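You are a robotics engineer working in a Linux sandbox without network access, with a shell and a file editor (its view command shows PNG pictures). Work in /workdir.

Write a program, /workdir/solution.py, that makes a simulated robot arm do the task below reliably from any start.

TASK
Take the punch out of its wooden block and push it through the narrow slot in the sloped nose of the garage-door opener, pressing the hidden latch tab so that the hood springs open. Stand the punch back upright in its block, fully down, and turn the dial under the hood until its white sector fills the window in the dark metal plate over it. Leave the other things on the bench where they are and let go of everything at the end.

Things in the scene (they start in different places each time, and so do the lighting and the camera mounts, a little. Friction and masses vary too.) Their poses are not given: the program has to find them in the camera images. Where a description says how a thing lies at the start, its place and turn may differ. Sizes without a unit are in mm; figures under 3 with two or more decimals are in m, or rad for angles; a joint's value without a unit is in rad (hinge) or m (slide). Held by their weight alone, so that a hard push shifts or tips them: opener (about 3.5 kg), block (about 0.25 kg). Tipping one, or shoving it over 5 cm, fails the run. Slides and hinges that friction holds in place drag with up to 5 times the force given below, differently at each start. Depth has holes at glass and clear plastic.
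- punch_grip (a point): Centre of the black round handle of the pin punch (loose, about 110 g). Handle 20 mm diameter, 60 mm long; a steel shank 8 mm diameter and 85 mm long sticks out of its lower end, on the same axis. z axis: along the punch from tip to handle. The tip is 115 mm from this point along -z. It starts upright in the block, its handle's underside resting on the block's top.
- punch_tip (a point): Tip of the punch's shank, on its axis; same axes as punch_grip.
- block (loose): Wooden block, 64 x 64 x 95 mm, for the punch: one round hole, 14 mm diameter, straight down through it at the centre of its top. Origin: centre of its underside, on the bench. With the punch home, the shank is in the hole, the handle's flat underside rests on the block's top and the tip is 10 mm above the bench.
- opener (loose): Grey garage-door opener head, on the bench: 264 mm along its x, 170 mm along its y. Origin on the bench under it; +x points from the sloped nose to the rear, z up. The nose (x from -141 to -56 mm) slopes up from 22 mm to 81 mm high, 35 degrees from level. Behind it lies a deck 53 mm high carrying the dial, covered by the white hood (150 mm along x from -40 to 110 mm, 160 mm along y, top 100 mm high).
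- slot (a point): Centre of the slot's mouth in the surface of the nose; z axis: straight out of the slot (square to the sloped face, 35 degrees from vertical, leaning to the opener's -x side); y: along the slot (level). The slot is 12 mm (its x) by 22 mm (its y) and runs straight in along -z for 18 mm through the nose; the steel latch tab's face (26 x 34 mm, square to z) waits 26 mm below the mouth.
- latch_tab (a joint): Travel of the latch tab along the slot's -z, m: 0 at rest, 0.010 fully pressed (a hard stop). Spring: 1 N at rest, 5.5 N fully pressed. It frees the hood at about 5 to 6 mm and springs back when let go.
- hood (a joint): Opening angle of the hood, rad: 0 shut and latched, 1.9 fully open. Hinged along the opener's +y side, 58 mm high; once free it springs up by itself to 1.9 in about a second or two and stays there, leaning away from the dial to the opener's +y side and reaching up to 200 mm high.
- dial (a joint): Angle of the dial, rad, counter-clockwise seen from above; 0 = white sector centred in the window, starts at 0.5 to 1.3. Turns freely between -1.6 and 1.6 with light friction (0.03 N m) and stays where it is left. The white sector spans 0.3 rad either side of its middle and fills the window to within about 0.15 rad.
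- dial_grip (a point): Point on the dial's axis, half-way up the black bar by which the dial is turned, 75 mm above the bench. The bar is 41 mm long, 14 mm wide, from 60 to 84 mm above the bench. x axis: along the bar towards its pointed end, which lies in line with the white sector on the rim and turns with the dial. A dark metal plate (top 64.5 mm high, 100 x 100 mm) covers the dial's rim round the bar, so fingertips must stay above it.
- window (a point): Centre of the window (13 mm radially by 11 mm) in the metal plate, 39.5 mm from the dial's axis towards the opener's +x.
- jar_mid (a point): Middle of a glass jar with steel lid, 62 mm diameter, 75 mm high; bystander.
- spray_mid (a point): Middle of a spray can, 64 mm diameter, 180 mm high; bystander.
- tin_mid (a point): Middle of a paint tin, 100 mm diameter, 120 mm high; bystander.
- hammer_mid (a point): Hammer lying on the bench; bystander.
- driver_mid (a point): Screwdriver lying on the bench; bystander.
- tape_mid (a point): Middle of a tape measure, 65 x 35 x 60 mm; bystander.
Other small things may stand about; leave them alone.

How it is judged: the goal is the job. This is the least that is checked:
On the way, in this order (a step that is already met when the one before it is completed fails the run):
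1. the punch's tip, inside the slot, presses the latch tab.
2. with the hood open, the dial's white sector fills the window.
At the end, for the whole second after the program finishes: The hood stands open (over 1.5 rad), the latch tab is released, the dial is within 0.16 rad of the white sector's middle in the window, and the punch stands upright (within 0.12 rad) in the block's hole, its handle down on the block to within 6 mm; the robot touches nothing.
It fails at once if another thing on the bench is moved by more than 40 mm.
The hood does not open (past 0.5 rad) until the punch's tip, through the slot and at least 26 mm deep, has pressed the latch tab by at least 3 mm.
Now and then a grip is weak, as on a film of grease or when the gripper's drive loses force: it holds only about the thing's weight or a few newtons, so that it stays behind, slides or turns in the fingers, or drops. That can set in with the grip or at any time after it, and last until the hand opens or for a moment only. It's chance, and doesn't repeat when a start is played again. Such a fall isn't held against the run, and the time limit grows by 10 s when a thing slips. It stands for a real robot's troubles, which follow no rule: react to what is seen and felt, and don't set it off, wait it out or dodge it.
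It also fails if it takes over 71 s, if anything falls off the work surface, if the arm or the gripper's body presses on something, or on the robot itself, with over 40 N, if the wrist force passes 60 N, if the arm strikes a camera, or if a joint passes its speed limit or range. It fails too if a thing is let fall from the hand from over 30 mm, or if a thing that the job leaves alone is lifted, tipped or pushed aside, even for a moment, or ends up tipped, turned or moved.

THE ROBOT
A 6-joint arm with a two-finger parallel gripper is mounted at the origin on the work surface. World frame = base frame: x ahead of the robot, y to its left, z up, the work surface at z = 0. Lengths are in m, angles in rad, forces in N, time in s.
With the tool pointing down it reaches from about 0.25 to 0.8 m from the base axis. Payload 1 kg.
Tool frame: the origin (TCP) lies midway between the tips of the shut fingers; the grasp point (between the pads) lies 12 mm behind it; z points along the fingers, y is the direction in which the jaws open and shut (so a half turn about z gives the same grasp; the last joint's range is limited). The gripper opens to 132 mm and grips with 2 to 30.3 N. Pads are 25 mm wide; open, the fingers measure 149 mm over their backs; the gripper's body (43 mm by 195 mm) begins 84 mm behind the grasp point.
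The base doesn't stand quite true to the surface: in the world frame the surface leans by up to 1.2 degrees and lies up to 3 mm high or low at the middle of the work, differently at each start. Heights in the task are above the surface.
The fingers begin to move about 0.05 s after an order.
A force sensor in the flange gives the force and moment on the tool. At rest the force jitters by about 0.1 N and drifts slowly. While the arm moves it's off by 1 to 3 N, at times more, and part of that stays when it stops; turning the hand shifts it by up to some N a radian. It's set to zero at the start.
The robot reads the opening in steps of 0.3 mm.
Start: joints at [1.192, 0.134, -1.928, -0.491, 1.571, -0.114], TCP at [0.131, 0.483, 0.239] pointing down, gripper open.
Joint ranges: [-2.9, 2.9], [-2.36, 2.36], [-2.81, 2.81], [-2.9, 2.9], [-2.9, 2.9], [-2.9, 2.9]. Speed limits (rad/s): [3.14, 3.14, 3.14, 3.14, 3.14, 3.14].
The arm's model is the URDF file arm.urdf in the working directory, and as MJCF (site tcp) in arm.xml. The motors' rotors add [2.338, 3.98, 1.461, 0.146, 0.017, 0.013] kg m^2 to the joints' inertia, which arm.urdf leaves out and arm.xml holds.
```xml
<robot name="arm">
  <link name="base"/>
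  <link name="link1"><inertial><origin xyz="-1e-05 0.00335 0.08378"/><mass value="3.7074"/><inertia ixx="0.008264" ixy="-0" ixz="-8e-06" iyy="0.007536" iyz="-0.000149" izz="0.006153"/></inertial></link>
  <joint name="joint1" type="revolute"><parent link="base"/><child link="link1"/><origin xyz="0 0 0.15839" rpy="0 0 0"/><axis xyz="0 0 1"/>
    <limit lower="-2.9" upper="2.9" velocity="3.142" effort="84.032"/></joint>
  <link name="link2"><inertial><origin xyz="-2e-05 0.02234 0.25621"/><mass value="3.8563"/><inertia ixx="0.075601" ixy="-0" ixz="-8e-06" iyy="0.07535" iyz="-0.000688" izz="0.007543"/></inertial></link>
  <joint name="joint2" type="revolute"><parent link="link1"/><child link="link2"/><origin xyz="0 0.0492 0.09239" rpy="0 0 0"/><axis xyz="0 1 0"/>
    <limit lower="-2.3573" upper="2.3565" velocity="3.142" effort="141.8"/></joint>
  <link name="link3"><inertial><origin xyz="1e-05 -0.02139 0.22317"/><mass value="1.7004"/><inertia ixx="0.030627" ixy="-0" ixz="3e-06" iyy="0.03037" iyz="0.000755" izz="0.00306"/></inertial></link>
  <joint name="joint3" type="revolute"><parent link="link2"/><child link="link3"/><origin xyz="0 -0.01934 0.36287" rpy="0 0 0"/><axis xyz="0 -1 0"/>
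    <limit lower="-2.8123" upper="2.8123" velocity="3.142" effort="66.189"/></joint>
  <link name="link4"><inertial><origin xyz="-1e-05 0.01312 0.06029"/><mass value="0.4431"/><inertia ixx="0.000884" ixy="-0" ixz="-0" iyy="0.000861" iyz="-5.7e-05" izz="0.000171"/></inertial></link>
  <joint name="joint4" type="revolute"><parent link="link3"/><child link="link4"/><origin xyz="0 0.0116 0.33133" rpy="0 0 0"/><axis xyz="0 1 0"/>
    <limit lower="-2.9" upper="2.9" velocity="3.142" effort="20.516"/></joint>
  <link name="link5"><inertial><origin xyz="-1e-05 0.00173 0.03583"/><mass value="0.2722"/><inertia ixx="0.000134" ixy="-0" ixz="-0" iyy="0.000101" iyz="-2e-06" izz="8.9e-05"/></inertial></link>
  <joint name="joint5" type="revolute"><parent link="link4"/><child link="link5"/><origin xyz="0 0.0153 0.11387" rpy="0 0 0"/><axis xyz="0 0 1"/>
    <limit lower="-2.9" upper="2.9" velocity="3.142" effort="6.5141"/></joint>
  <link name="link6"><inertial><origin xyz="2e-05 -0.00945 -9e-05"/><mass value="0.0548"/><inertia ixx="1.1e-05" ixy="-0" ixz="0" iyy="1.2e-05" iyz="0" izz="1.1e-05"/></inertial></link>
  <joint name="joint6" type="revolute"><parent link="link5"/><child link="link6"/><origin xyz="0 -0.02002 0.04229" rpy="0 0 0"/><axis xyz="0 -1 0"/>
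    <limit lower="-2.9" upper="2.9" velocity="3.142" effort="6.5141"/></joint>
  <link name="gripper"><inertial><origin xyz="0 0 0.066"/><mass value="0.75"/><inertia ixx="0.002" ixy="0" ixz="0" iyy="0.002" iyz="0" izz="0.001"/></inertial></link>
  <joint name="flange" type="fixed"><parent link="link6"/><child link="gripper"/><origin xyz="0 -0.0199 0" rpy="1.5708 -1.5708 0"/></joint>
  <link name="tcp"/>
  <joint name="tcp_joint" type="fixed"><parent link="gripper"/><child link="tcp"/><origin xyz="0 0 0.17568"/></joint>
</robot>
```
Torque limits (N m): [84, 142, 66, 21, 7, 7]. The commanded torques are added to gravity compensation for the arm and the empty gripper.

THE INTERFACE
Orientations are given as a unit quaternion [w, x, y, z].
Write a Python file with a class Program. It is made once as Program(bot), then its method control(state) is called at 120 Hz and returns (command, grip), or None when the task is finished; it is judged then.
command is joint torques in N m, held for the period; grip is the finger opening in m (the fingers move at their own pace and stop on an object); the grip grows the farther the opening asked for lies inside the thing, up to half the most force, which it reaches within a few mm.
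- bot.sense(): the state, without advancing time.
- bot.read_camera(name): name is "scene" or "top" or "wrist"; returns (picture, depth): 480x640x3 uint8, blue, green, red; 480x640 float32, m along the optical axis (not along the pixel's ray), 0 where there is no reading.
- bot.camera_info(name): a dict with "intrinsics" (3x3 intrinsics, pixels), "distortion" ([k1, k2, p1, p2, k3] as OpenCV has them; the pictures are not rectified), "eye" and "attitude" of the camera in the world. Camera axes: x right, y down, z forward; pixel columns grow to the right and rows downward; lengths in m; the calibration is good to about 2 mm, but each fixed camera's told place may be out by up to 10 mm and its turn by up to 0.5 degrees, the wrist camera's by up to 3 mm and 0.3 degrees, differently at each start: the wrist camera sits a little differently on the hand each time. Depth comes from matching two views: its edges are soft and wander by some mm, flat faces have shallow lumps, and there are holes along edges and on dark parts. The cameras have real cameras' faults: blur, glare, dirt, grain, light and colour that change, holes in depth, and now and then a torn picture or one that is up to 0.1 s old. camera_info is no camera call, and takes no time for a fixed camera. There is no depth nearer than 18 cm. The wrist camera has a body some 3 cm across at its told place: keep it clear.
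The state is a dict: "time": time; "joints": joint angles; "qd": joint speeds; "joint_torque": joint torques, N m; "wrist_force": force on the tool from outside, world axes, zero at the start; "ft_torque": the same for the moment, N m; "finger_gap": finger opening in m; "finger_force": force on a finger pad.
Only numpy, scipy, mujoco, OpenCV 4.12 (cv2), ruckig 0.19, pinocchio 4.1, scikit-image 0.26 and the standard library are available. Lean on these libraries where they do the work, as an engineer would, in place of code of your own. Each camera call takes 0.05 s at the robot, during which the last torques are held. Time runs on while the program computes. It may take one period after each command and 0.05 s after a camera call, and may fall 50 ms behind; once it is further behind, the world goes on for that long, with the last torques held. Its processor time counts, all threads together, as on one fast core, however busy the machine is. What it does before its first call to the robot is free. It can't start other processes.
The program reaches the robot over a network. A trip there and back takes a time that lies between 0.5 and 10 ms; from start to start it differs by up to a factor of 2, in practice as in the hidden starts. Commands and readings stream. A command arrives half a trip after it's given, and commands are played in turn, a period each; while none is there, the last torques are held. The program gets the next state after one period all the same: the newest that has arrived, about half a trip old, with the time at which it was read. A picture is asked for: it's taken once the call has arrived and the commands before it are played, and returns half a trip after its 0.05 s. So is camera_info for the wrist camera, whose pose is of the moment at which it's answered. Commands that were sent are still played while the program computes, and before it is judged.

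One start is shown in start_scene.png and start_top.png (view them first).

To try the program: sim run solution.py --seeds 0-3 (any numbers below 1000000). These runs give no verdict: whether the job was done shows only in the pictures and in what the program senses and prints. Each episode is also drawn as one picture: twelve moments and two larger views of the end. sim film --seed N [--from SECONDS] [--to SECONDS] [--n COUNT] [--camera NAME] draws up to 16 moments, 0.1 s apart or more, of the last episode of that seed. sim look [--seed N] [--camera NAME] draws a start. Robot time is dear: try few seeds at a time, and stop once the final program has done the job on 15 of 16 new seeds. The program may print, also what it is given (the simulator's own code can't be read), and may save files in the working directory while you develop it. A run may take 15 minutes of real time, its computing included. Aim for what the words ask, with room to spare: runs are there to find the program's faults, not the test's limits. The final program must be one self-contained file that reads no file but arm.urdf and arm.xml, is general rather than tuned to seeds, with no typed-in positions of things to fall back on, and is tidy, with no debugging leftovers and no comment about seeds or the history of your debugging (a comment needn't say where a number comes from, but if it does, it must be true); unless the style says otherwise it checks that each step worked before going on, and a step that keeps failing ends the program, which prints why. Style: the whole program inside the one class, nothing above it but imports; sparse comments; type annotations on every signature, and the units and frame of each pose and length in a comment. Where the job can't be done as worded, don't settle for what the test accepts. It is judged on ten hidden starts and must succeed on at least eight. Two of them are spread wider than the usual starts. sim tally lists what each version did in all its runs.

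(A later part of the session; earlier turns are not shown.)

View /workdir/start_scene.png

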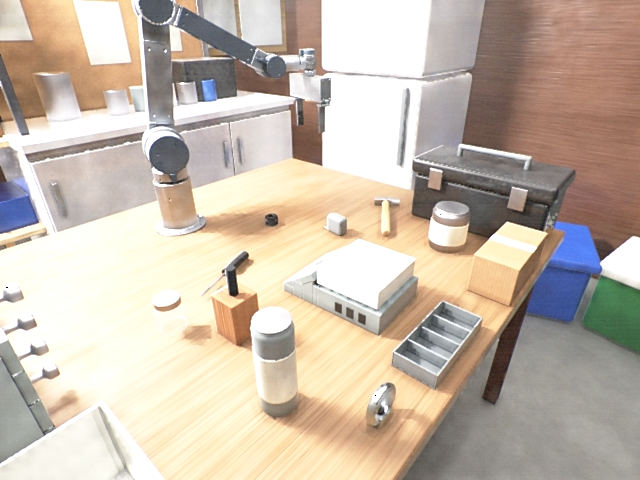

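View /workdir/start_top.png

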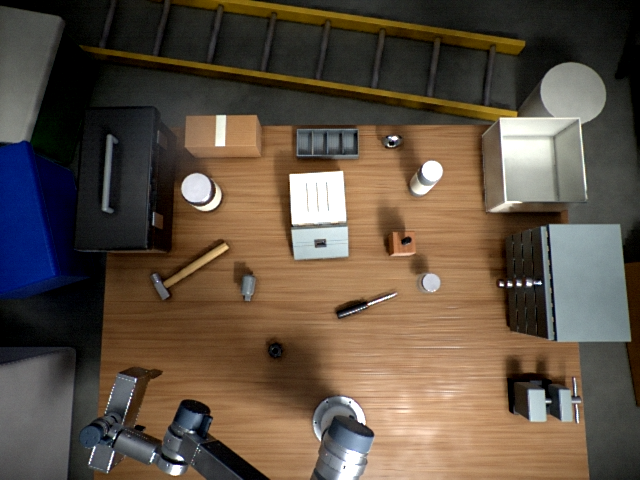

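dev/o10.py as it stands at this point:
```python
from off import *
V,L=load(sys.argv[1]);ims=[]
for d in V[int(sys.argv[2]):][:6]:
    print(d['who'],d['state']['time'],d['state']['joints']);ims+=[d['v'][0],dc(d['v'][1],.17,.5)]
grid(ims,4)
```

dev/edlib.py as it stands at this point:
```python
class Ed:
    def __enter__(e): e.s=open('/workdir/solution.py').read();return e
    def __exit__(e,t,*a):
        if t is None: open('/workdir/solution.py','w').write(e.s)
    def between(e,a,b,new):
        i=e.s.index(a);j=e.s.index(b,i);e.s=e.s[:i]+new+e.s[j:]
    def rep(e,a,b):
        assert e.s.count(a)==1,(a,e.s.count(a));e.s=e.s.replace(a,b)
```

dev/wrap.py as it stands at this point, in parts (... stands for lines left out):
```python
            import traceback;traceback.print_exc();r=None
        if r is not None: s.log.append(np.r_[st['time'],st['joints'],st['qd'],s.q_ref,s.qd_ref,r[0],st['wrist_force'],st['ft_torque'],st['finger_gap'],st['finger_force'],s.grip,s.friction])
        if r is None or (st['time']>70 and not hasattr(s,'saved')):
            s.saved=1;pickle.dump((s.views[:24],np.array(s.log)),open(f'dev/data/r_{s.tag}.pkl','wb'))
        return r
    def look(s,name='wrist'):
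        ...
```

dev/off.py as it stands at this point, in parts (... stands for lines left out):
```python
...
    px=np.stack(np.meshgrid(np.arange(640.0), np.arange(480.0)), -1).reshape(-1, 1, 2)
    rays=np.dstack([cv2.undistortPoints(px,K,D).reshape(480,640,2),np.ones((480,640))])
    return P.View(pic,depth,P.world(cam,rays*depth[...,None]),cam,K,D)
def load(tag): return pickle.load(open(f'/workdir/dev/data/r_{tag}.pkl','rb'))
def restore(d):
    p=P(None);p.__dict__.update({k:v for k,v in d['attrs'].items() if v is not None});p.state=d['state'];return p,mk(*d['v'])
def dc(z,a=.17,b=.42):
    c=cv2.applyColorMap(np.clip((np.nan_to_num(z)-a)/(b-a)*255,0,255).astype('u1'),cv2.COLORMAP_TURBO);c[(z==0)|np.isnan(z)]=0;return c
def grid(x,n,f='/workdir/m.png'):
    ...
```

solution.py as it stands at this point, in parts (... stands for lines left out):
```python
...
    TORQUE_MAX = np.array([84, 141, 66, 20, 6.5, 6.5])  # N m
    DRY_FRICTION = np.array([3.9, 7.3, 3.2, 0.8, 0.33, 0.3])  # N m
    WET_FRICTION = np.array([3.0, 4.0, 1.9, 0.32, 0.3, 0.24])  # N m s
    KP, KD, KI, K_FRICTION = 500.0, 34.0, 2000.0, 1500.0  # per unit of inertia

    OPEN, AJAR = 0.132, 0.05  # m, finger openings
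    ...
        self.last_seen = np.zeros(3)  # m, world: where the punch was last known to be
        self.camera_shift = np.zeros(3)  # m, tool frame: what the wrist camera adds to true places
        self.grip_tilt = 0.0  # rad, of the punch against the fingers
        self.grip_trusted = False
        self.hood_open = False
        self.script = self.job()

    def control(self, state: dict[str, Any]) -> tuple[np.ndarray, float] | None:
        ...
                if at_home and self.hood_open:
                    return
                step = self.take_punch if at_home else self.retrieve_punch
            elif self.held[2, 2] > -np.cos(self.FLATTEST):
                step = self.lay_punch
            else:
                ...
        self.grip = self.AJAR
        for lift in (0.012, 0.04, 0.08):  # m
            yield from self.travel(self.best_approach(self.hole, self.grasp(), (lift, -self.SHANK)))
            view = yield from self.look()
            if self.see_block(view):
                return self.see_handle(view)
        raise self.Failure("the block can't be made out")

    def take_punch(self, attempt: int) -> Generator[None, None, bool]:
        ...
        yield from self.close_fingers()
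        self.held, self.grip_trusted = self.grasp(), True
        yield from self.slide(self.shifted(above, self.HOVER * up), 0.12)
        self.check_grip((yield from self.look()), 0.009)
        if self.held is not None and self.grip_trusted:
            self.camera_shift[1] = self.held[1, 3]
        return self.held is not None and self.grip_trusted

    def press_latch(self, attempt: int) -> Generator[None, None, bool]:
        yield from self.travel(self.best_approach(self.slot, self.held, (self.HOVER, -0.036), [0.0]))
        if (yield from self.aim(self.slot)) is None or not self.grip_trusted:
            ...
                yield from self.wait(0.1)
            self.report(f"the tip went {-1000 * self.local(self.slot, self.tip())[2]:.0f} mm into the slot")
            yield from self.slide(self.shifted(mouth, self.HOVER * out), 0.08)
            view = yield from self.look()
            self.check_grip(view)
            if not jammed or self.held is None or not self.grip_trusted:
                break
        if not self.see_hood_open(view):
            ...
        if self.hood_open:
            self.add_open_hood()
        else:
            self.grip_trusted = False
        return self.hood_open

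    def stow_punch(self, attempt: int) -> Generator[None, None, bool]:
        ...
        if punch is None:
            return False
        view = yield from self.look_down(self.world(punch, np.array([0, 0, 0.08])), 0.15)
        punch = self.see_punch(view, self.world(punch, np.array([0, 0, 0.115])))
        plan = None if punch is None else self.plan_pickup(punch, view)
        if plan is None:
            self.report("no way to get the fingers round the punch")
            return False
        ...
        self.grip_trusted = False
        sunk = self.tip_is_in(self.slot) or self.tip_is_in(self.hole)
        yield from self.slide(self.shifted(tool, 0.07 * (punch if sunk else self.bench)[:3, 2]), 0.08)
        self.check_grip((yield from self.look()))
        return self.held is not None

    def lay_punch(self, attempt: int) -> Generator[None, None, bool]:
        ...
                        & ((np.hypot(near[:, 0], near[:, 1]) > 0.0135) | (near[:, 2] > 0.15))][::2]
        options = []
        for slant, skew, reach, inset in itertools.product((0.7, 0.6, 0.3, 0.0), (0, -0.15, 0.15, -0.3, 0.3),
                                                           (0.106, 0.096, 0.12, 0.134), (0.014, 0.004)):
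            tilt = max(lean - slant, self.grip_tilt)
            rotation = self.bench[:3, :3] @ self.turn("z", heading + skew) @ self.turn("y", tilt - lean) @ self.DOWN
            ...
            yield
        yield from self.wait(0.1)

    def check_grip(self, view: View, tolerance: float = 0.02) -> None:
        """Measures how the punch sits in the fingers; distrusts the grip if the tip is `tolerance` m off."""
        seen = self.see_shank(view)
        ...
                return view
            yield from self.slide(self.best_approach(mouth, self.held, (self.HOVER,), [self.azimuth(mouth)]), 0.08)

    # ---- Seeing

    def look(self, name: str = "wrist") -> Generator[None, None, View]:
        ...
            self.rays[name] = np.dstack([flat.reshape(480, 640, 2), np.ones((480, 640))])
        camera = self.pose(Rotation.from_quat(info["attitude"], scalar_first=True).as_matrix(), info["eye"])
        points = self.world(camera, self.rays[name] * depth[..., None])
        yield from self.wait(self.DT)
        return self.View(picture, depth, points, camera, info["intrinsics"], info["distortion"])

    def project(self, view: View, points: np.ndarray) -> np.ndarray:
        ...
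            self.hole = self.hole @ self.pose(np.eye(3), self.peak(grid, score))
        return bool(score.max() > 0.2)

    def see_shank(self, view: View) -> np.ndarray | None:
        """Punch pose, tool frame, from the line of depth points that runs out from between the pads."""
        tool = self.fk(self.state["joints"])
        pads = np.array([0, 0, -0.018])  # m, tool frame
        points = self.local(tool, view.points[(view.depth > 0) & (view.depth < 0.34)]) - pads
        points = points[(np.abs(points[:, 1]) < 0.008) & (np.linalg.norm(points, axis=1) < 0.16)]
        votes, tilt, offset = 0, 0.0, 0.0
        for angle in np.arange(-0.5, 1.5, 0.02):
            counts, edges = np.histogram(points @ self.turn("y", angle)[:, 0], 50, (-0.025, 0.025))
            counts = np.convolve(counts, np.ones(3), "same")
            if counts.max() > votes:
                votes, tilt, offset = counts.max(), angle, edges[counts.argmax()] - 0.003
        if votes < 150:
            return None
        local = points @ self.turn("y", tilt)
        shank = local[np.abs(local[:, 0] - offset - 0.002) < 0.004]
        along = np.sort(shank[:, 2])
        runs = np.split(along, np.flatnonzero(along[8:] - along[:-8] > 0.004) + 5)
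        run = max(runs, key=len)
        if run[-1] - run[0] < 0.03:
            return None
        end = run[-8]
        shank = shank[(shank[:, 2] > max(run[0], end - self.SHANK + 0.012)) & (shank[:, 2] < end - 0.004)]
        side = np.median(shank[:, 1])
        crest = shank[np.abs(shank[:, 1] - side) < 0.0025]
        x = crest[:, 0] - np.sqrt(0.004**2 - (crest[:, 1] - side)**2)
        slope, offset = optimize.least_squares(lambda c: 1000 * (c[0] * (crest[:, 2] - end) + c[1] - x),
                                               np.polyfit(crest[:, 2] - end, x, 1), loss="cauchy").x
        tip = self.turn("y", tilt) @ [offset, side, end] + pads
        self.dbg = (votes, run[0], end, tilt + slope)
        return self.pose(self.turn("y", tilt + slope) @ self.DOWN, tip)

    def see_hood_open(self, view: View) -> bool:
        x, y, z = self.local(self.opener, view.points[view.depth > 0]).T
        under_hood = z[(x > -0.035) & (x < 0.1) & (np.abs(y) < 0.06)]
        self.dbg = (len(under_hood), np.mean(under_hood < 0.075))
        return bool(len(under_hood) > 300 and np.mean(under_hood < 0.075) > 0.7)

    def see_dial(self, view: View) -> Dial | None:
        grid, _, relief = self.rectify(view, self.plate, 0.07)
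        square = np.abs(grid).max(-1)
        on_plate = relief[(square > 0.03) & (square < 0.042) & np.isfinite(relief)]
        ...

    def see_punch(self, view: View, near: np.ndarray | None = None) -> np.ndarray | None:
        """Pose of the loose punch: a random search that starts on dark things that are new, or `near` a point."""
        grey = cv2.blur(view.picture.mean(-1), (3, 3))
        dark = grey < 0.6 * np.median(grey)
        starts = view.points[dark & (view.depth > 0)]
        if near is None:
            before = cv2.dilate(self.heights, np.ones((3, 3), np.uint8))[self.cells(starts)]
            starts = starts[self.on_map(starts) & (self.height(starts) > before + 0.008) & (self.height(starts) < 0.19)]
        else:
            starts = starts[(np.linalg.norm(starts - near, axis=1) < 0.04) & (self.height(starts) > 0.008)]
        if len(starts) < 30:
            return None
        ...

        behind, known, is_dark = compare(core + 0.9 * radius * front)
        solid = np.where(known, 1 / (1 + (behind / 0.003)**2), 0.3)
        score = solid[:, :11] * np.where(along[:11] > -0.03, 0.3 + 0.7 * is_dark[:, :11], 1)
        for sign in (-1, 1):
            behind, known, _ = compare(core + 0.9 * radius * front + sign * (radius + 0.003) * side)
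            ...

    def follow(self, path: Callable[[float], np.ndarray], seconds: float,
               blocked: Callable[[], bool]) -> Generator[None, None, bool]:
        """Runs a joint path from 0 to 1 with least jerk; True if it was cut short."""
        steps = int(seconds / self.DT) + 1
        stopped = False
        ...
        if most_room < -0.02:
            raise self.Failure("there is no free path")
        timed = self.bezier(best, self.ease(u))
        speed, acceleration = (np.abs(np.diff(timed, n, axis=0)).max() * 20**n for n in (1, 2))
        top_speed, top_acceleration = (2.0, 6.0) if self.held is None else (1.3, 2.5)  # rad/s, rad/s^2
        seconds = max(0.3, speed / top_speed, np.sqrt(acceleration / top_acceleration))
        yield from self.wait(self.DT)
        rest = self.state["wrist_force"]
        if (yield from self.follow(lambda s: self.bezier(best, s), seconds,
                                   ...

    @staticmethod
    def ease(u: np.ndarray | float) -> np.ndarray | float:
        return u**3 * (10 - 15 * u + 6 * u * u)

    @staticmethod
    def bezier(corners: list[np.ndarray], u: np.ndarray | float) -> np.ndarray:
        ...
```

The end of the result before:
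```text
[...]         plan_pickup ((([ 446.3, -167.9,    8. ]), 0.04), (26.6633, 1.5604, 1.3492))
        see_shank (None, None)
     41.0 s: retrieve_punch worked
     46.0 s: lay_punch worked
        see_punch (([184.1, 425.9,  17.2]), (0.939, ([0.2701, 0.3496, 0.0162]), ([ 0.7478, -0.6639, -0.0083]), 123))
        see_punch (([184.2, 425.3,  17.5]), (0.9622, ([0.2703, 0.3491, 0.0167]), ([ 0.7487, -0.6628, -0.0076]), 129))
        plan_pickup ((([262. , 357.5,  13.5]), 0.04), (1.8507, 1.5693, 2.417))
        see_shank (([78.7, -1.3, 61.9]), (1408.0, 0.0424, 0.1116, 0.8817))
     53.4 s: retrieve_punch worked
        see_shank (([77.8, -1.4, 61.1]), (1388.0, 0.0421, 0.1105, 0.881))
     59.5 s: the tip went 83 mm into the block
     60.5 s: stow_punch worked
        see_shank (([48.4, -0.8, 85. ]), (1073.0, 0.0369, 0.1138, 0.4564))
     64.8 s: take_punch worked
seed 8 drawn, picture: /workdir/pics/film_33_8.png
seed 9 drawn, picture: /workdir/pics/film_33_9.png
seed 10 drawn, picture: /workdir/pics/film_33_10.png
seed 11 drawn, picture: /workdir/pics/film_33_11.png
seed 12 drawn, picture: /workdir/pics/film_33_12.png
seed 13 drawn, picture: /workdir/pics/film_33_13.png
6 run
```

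```bash
cd /workdir; python dev/o10.py 41111 8; sim film --seed 8 --from 18 --to 29 --n 16; sim film --seed 9 --from 32.8 --to 33.1 --n 2 --camera wrist; grep -B3 -A8 "21.1 s" dev/out_f.txt
```

View /workdir/m.png

View /workdir/pics/part_3_8.png

View /workdir/pics/part_4_9.png

```text
look_down 14.2083 [ 0.4998 -0.1533 -2.5549 -0.8847  1.4324  1.1968]
retrieve_punch 18.9667 [ 0.7987  0.5662 -2.7148 -1.8292  0.8872  1.3801]
aim 22.4583 [-0.6911  0.5488 -2.2508 -1.9472  2.0713  2.6421]
aim 23.5917 [-0.7211  0.4969 -2.2113 -2.0062  2.1633  2.7034]
aim 24.7333 [-0.6936  0.559  -2.2515 -1.9685  2.0782  2.6464]
inspect_block 29.4583 [-0.5981  0.3299 -2.0786 -1.1961  1.8089  2.588 ]
picture: /workdir/pics/part_3_8.png
picture: /workdir/pics/part_4_9.png
        see_punch (([271. ,  68.5,   8.9]), (0.8871, ([ 0.3492, -0.0158,  0.0107]), ([ 0.68  , -0.7331,  0.0162]), 203))
        plan_pickup ((([367.1, -24. ,   8.7]), 0.032), (7.7844, 1.5522, 2.3185))
        see_shank (None, None)
     21.1 s: retrieve_punch worked
        see_shank (None, None)
        see_block (True, (([67.5, 64.5]), -0.0))
        see_hole (True, (0.5691, ([-0.0009,  0.0005,  0.    ])))
     27.1 s: the tip went 85 mm into the block
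     28.2 s: stow_punch worked
        see_block (True, (([66., 66.]), 0.0001))
        see_handle (False, None)
        see_punch (None, None)
```

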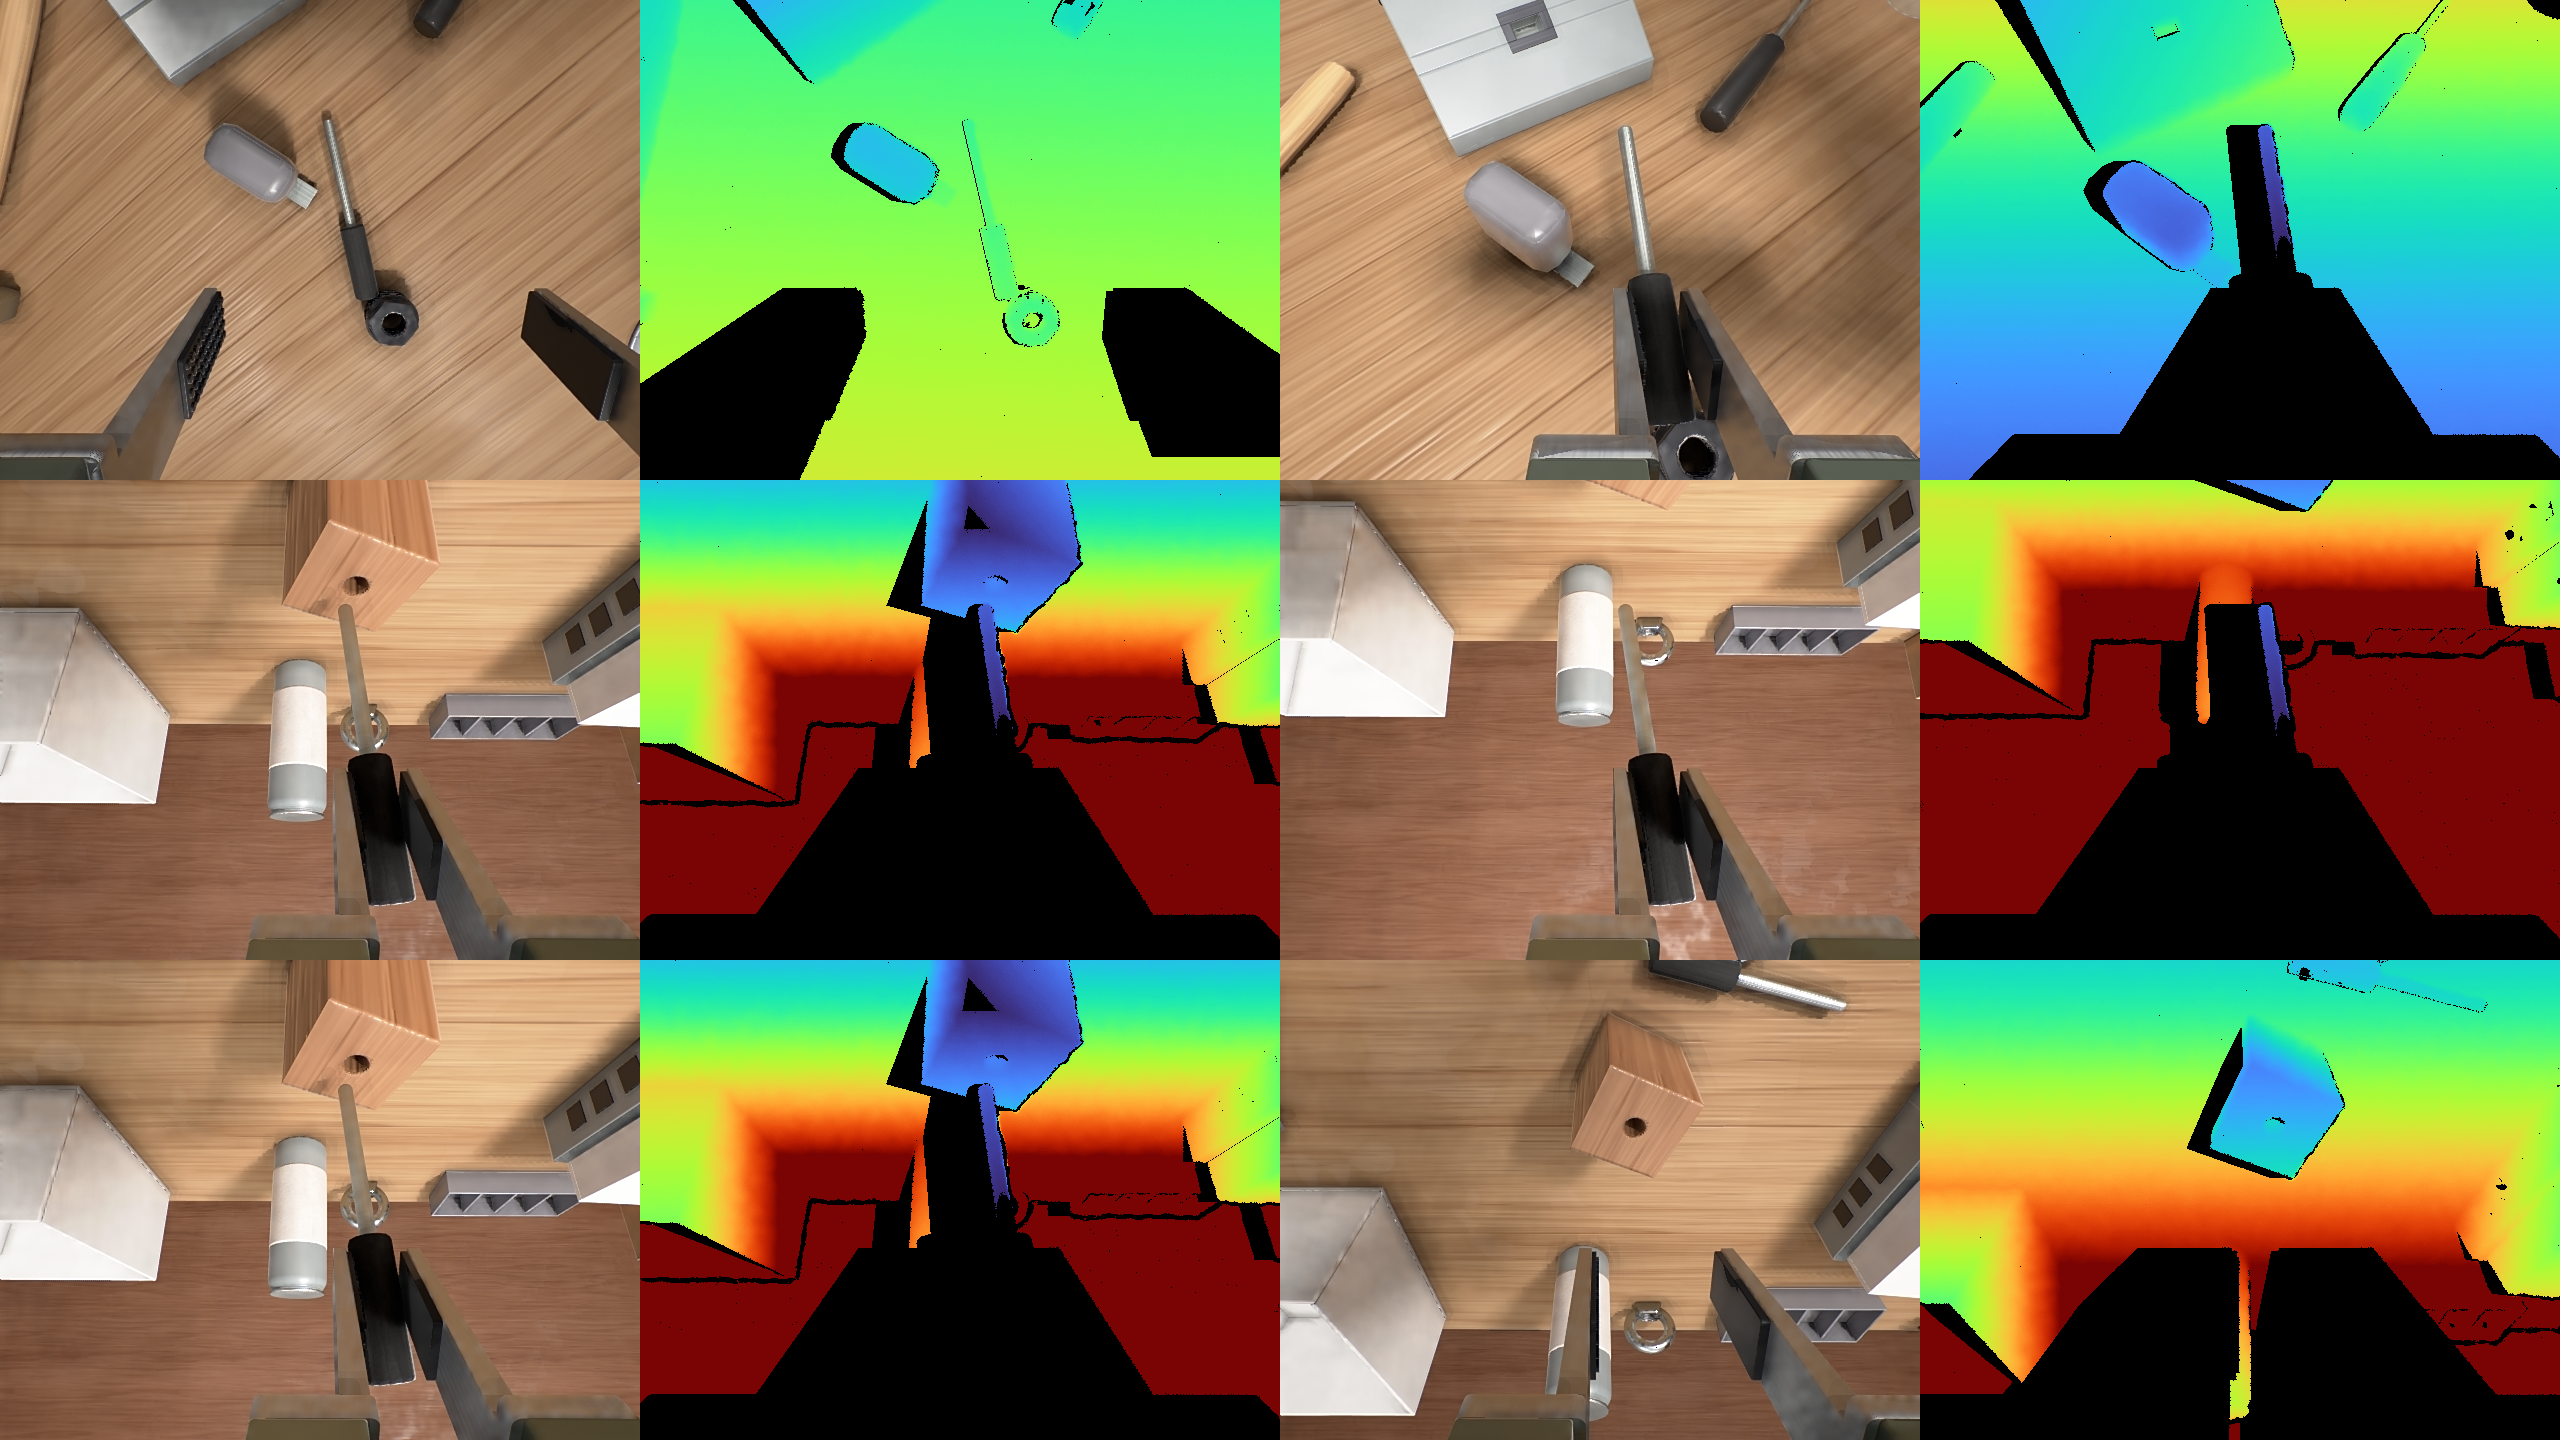

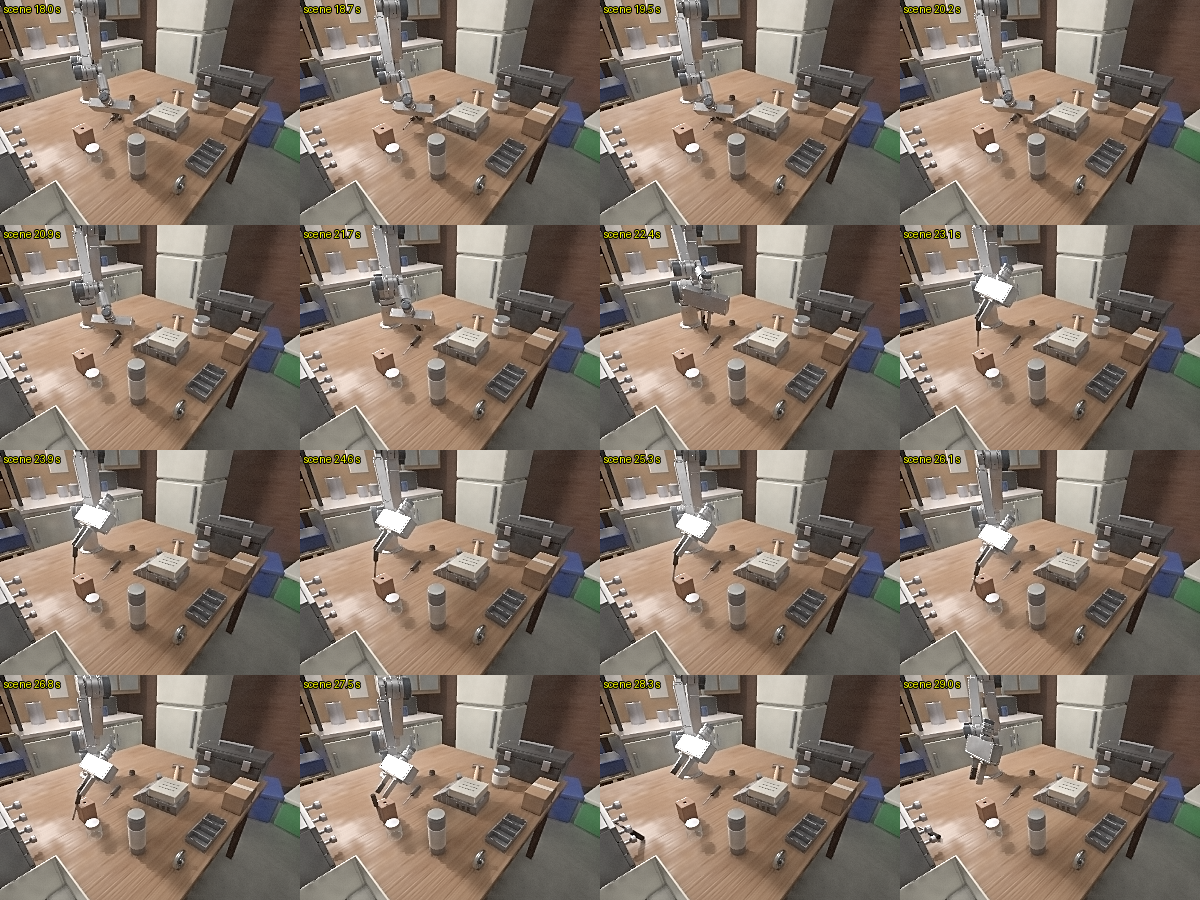

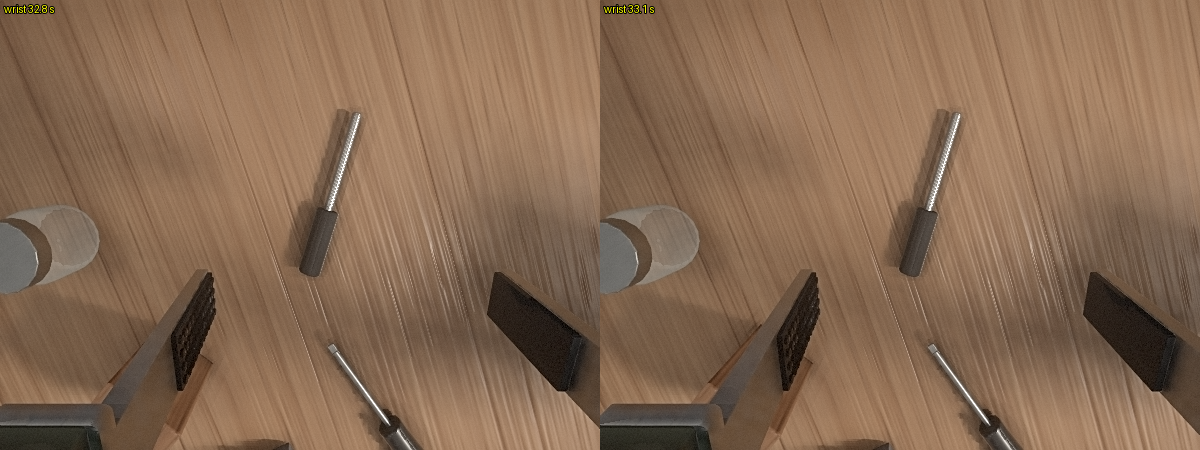

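```bash
cd /workdir/dev; python - <<'E'
from edlib import *
with Ed() as e:
    e.between("    def see_shank(","    def see_hood_open",'''    def see_shank(self, view: View) -> np.ndarray | None:
        """Punch pose, tool frame, from the thin line of depth points that runs out from between the pads."""
        depth = np.where(view.depth > 0, view.depth, 9.0)
        thin = depth + 0.01 < np.minimum(np.roll(depth, 22, 1), np.roll(depth, -22, 1))
        pads = np.array([0, 0, -0.018])  # m, tool frame
        points = self.local(self.fk(self.state["joints"]), view.points[thin]) - pads
        points = points[(np.abs(points[:, 1]) < 0.022) & (np.linalg.norm(points, axis=1) < 0.18)]
        votes, tilt, offset = 0, 0.0, 0.0
        for angle in np.arange(-0.5, 1.5, 0.02):
            counts, edges = np.histogram(points @ self.turn("y", angle)[:, 0], 70, (-0.035, 0.035))
            counts = np.convolve(counts, np.ones(3), "same")
            if counts.max() > votes:
                votes, tilt, offset = counts.max(), angle, edges[counts.argmax()]
        if votes < 200:
            return None
        shank = points @ self.turn("y", tilt)
        shank = shank[np.abs(shank[:, 0] - offset + 0.001) < 0.004]
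        along = np.sort(shank[:, 2])
        run = max(np.split(along, np.flatnonzero(along[8:] - along[:-8] > 0.004) + 5), key=len)
        if len(run) < 200 or run[-1] - run[0] < 0.035:
            return None
        end = run[-8]
        x, y, z = (shank[(shank[:, 2] > max(run[0], end - self.SHANK + 0.012)) & (shank[:, 2] < end - 0.004)]
                   - [0, 0, end]).T
        skew, side = self.fit_line(z, y, 0.004)
        aside = y - skew * z - side
        crest = np.abs(aside) < 0.0025
        if crest.sum() < 60 or abs(skew) > 0.25:
            return None
        slope, offset = self.fit_line(z[crest], x[crest] - np.sqrt(0.004**2 - aside[crest]**2), 0.001)
        self.dbg = (votes, run[0], end, tilt + slope, skew)
        return self.pose(self.turn("y", tilt + slope) @ self.turn("x", -skew) @ self.DOWN,
                         self.turn("y", tilt) @ [offset, side, end] + pads)

    @staticmethod
    def fit_line(x: np.ndarray, y: np.ndarray, scatter: float) -> np.ndarray:
        return optimize.least_squares(lambda line: (np.polyval(line, x) - y) / scatter, np.polyfit(x, y, 1),
                                      loss="cauchy").x

''')
    e.rep('''        grey = cv2.blur(view.picture.mean(-1), (3, 3))
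        dark = grey < 0.6 * np.median(grey)
        starts = view.points[dark & (view.depth > 0)]
        if near is None:
''','''        red = cv2.blur(view.picture[..., 2], (3, 3))
        dark = red < 0.72 * np.median(red)
        if near is None:
            starts = view.points[dark & (view.depth > 0)]
''')
    e.rep("            starts = starts[(np.linalg.norm(starts - near, axis=1) < 0.04)","            starts = view.points[view.depth > 0]\n            starts = starts[(np.linalg.norm(starts - near, axis=1) < 0.03)")
    e.rep("0.3 + 0.7 * is_dark","0.6 + 0.4 * is_dark")
    e.rep('''        punch = self.see_punch(view, self.world(punch, np.array([0, 0, 0.115])))
        plan = None if punch is None else self.plan_pickup(punch, view)
''','''        punch = self.see_punch(view, self.last_seen)
        if punch is None:
            return False
        plan = self.plan_pickup(punch, view)
''')
    e.rep("elif self.held[2, 2] > -np.cos(self.FLATTEST):","elif not self.shank_seen or self.held[2, 2] > -np.cos(self.FLATTEST + 0.05):")
    e.rep("        self.grip_trusted = False\n        self.hood_open = False\n","        self.shank_seen = False\n        self.grip_trusted = False\n        self.hood_open = False\n")
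    e.between("    def check_grip(","    # ---- Seeing",'''    def check_grip(self, tolerance: float = 0.02) -> Generator[None, None, View]:
        """Measures how the punch sits in the fingers; distrusts the grip if the tip is `tolerance` m off."""
        for _ in range(3):
            view = yield from self.look()
            if self.state["finger_gap"] < 0.005:
                self.report("the punch has slipped out of the fingers")
                self.held, self.shank_seen = None, False
                return view
            seen = self.see_shank(view)
            self.shank_seen = seen is not None
            if self.shank_seen:
                self.held = seen
                break
        if self.grip_trusted and np.linalg.norm((self.held - self.grasp())[[0, 2], 3]) > tolerance:
            self.report("the punch has moved in the fingers")
            self.grip_trusted = False
        return view

    def aim(self, mouth: np.ndarray) -> Generator[None, None, View | None]:
        """Hovers the tip over a mouth until it's seen where it was expected; None if it never is."""
        for _ in range(3):
            expected = self.held[:3, 3]
            view = yield from self.check_grip()
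            if not self.shank_seen:
                break
            if np.linalg.norm(self.held[:3, 3] - expected) < 0.008:
                return view
            yield from self.slide(self.best_approach(mouth, self.held, (self.HOVER,), [self.azimuth(mouth)]), 0.08)
        return None

''')
    e.between("        self.check_grip((yield from self.look()), 0.009)","    def press_latch",'''        yield from self.check_grip(0.009)
        if not (self.shank_seen and self.grip_trusted):
            return False
        self.camera_shift[1] = self.held[1, 3]
        return True

''')
    e.rep('''            view = yield from self.look()
            self.check_grip(view)
            if not jammed or self.held is None or not self.grip_trusted:
''','''            view = yield from self.check_grip()
            if not (jammed and self.shank_seen and self.grip_trusted):
''')
    e.rep("        self.check_grip((yield from self.look()))\n","        yield from self.check_grip()\n")
    e.rep('''        return u**3 * (10 - 15 * u + 6 * u * u)
''','''        """Share of the way done at share u of the time: smooth ramps with a steady stretch between."""
        ramp = 0.35
        up, down = np.minimum(u, ramp), np.maximum(u - 1 + ramp, 0)
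        ripple = np.sin(np.pi * down / ramp) - np.sin(np.pi * up / ramp)
        return (u - (up + down) / 2 + ramp / (2 * np.pi) * ripple) / (1 - ramp)
''')
    e.rep("Runs a joint path from 0 to 1 with least jerk;","Runs a joint path from 0 to 1;")
    e.between("        speed, acceleration = (np.abs","        yield from self.wait(self.DT)\n        rest",'''        speed, acceleration = (np.abs(np.diff(timed, n, axis=0)).max(0) * 20**n for n in (1, 2))
        pace = np.array([1.0] * 6 if self.held is None else [0.6, 0.6, 0.6, 0.8, 0.8, 1.0])
        seconds = max(0.3, np.max(speed / (self.TOP_SPEED * pace)),
                      np.max(np.sqrt(acceleration / self.TOP_ACCELERATION) / pace))
''')
    e.rep("    KP, KD, KI","    TOP_SPEED, TOP_ACCELERATION = 2.2, 6.0  # rad/s, rad/s^2\n    KP, KD, KI")
    e.rep("(0.106, 0.096, 0.12, 0.134)","(0.106, 0.096, 0.118, 0.128)")
s=open('wrap.py').read()
s=s.replace("pickle.dump((s.views[:24],np.array(s.log)),open(f'dev/data/r_{s.tag}.pkl','wb'))","pickle.dump((len(s.views),np.array(s.log)),open(f'dev/data/r_{s.tag}.pkl','wb'));[pickle.dump(v,open(f'dev/data/v_{s.tag}_{i}.pkl','wb')) for i,v in enumerate(s.views)]")
open('wrap.py','w').write(s)
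s=open('off.py').read()
s=s.replace("def load(tag): return pickle.load(open(f'/workdir/dev/data/r_{tag}.pkl','rb'))","""def load(tag):
    V,L=pickle.load(open(f'/workdir/dev/data/r_{tag}.pkl','rb'))
    if isinstance(V,int): V=[pickle.load(open(f'/workdir/dev/data/v_{tag}_{i}.pkl','rb')) for i in range(V)]
    return V,L""")
open('off.py','w').write(s)
E
cd ..; cat > dev/o11.py <<'E'
from off import *
u=np.linspace(0,1,11);print(P.ease(u))
for tag in (41111,38607,37194,38382,34278,37529):
    try: V,L=load(tag)
    except Exception: continue
    for d in V[2:]:
        p,v=restore(d);p.dbg=None
        if .015<d['state']['finger_gap']<.022:
            r=p.see_shank(v);print(tag,d['who'],None if r is None else r[:3,3]*1e3,None if r is None else np.array(p.dbg))
        elif d['who']=='look_down':
            r=p.see_punch(v);print(tag,'   punch',p.dbg)
E
python dev/o11.py; df -h /workdir | tail -1
```

```text
[0.     0.0099 0.0703 0.1936 0.3462 0.5    0.6538 0.8064 0.9297 0.9901 1.    ]
41111 take_punch [48.042  -0.3513 86.3295] [1045.        0.037     0.1149    0.4471    0.0099]
41111    punch (np.float64(0.8803935016785731), array([0.2746, 0.1822, 0.0149]), array([-0.8847,  0.4656,  0.022 ]), 248)
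41111    punch (np.float64(0.9477995803430774), array([0.2715, 0.1833, 0.0154]), array([-0.8912,  0.4535,  0.0125]), 330)
41111 retrieve_punch [ 77.739  -11.5797  63.4515] [1365.        0.0414    0.1121    0.8587   -0.0925]
41111 aim [ 78.6383 -11.5184  63.0953] [1343.        0.0423    0.1123    0.8665   -0.0907]
41111 aim [ 77.6072 -11.3869  61.8757] [1365.        0.0416    0.1107    0.8724   -0.0897]
41111 aim [ 78.4968 -11.3283  62.7636] [1338.        0.0423    0.112     0.8702   -0.0866]
41111    punch (np.float64(0.919242274891495), array([ 0.4404, -0.188 ,  0.0122]), array([-0.21  , -0.9776,  0.0168]), 189)
41111    punch (np.float64(0.9609405099467383), array([ 0.4409, -0.1872,  0.0123]), array([-0.219 , -0.9756,  0.013 ]), 183)
41111 retrieve_punch None None
41111    punch (np.float64(0.9397766967422381), array([0.2707, 0.35  , 0.0165]), array([ 0.7557, -0.6549, -0.0124]), 287)
41111    punch (np.float64(0.9637449948054937), array([0.2718, 0.3488, 0.0168]), array([ 0.7579, -0.6523, -0.0048]), 261)
41111 retrieve_punch [78.7493 -1.0397 61.851 ] [1408.        0.0424    0.1116    0.8832    0.0057]
41111 aim [78.0271 -1.1159 61.173 ] [1362.        0.0417    0.1103    0.8829    0.0059]
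41111 take_punch [48.4151 -0.2545 84.9615] [1045.        0.0369    0.1138    0.4583    0.0115]
38607 take_punch [49.2868 -4.3074 88.2678] [1010.        0.038     0.1171    0.4409    0.0036]
38607 aim [49.0847 -4.3323 88.797 ] [1046.        0.0378    0.1175    0.4317    0.0011]
38607 press_latch [48.3596 -4.2594 86.9534] [1047.        0.0379    0.1156    0.4349    0.002 ]
38607    punch (np.float64(0.7789610186087387), array([0.8386, 0.0995, 0.0178]), array([ 0.0108,  0.9967, -0.0803]), 90)
38607    punch (np.float64(0.6201082878018433), array([0.8382, 0.1015, 0.0173]), array([ 0.0268,  0.9974, -0.0662]), 65)
38607    punch (np.float64(0.9529501935005621), array([0.3289, 0.0664, 0.0109]), array([-0.9897,  0.1407,  0.0254]), 141)
38607    punch (np.float64(0.9658320709611378), array([0.3285, 0.0672, 0.0123]), array([-0.991 ,  0.1312,  0.0283]), 166)
38607 retrieve_punch None None
38607    punch (np.float64(0.9455782162033092), array([ 0.2982, -0.201 ,  0.0095]), array([0.5589, 0.8292, 0.0108]), 165)
38607    punch (np.float64(0.9555396811046181), array([ 0.299 , -0.1978,  0.0101]), array([0.5406, 0.8413, 0.0056]), 194)
38607 retrieve_punch [83.8004 -5.9539 73.0534] [1558.        0.0388    0.1229    0.8698   -0.0179]
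38607 aim [83.325  -6.0003 72.1053] [1574.        0.0389    0.1216    0.8719   -0.018 ]
37194 take_punch [47.7741 -1.1934 86.5697] [1041.        0.0374    0.115     0.4341    0.004 ]
37194 aim [47.4654 -1.1105 86.3366] [1069.        0.0378    0.1146    0.4312    0.003 ]
37194 press_latch [47.733  -0.9924 87.0989] [1082.        0.0371    0.1154    0.4294    0.0054]
37194 aim [48.2465 -1.2361 87.4374] [1068.        0.0372    0.1159    0.4334    0.0037]
38382 take_punch [47.8608 -1.5132 86.2149] [1073.        0.0372    0.1147    0.4328   -0.0002]
38382    punch (np.float64(0.7686715592851046), array([0.4226, 0.169 , 0.0964]), array([-0.5805,  0.6534,  0.486 ]), 212)
38382    punch (np.float64(0.7467812350223513), array([0.4228, 0.1699, 0.0971]), array([-0.5653,  0.6721,  0.4783]), 195)
38382 retrieve_punch [72.0298 -2.402  66.4963] [1124.        0.046     0.111     0.7174   -0.005 ]
38382 aim [72.2577 -2.5308 66.7179] [1059.        0.0465    0.1113    0.7186   -0.0045]
38382 take_punch [47.8462 -1.7829 86.6996] [1040.        0.0375    0.1151    0.4285   -0.0005]
38382 aim [48.6767 -1.6886 89.1531] [1023.        0.0372    0.1177    0.4261   -0.0008]
38382 press_latch [48.6664 -1.5664 88.893 ] [1024.        0.0369    0.1174    0.4265    0.0015]
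38382 aim [47.448  -1.6173 85.6262] [1026.        0.0374    0.114     0.4302    0.002 ]
34278 take_punch [48.3679 -3.1746 87.7635] [1007.        0.0373    0.1163    0.4352    0.0001]
34278    punch (np.float64(0.9497402368945786), array([0.3543, 0.2359, 0.0119]), array([-0.4522,  0.8913,  0.0324]), 170)
34278    punch (np.float64(0.9606223058771901), array([0.3554, 0.2385, 0.0119]), array([-0.441 ,  0.8974,  0.0171]), 192)
34278 retrieve_punch [81.8187 -4.2235 68.6746] [1496.        0.0373    0.1183    0.8631   -0.0128]
34278 aim [81.5482 -4.1544 67.8244] [1479.        0.0404    0.1175    0.867    -0.0101]
34278 take_punch [48.0406 -3.079  87.1718] [1065.        0.0373    0.1156    0.4353    0.0023]
34278 aim [47.8051 -2.8956 87.2632] [1048.        0.0371    0.1156    0.4313    0.0033]
34278 press_latch [47.7919 -2.9939 86.6299] [1034.        0.0373    0.115     0.4338    0.0029]
34278 aim [48.259  -2.9607 87.8861] [1055.        0.0372    0.1164    0.4345    0.0031]
37529 take_punch [48.0426 -2.025  86.2232] [1084.        0.0371    0.1148    0.4347    0.0037]
37529 aim [48.2496 -2.0172 86.7566] [1064.        0.0371    0.1153    0.4338    0.0021]
37529 press_latch [47.8894 -2.0025 86.0272] [1031.        0.0373    0.1145    0.4331    0.0034]
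37529 aim [48.1912 -2.0678 86.4097] [1049.        0.0372    0.115     0.4354    0.0024]
/dev/vda        252G  3.3G   78G   4% /
```

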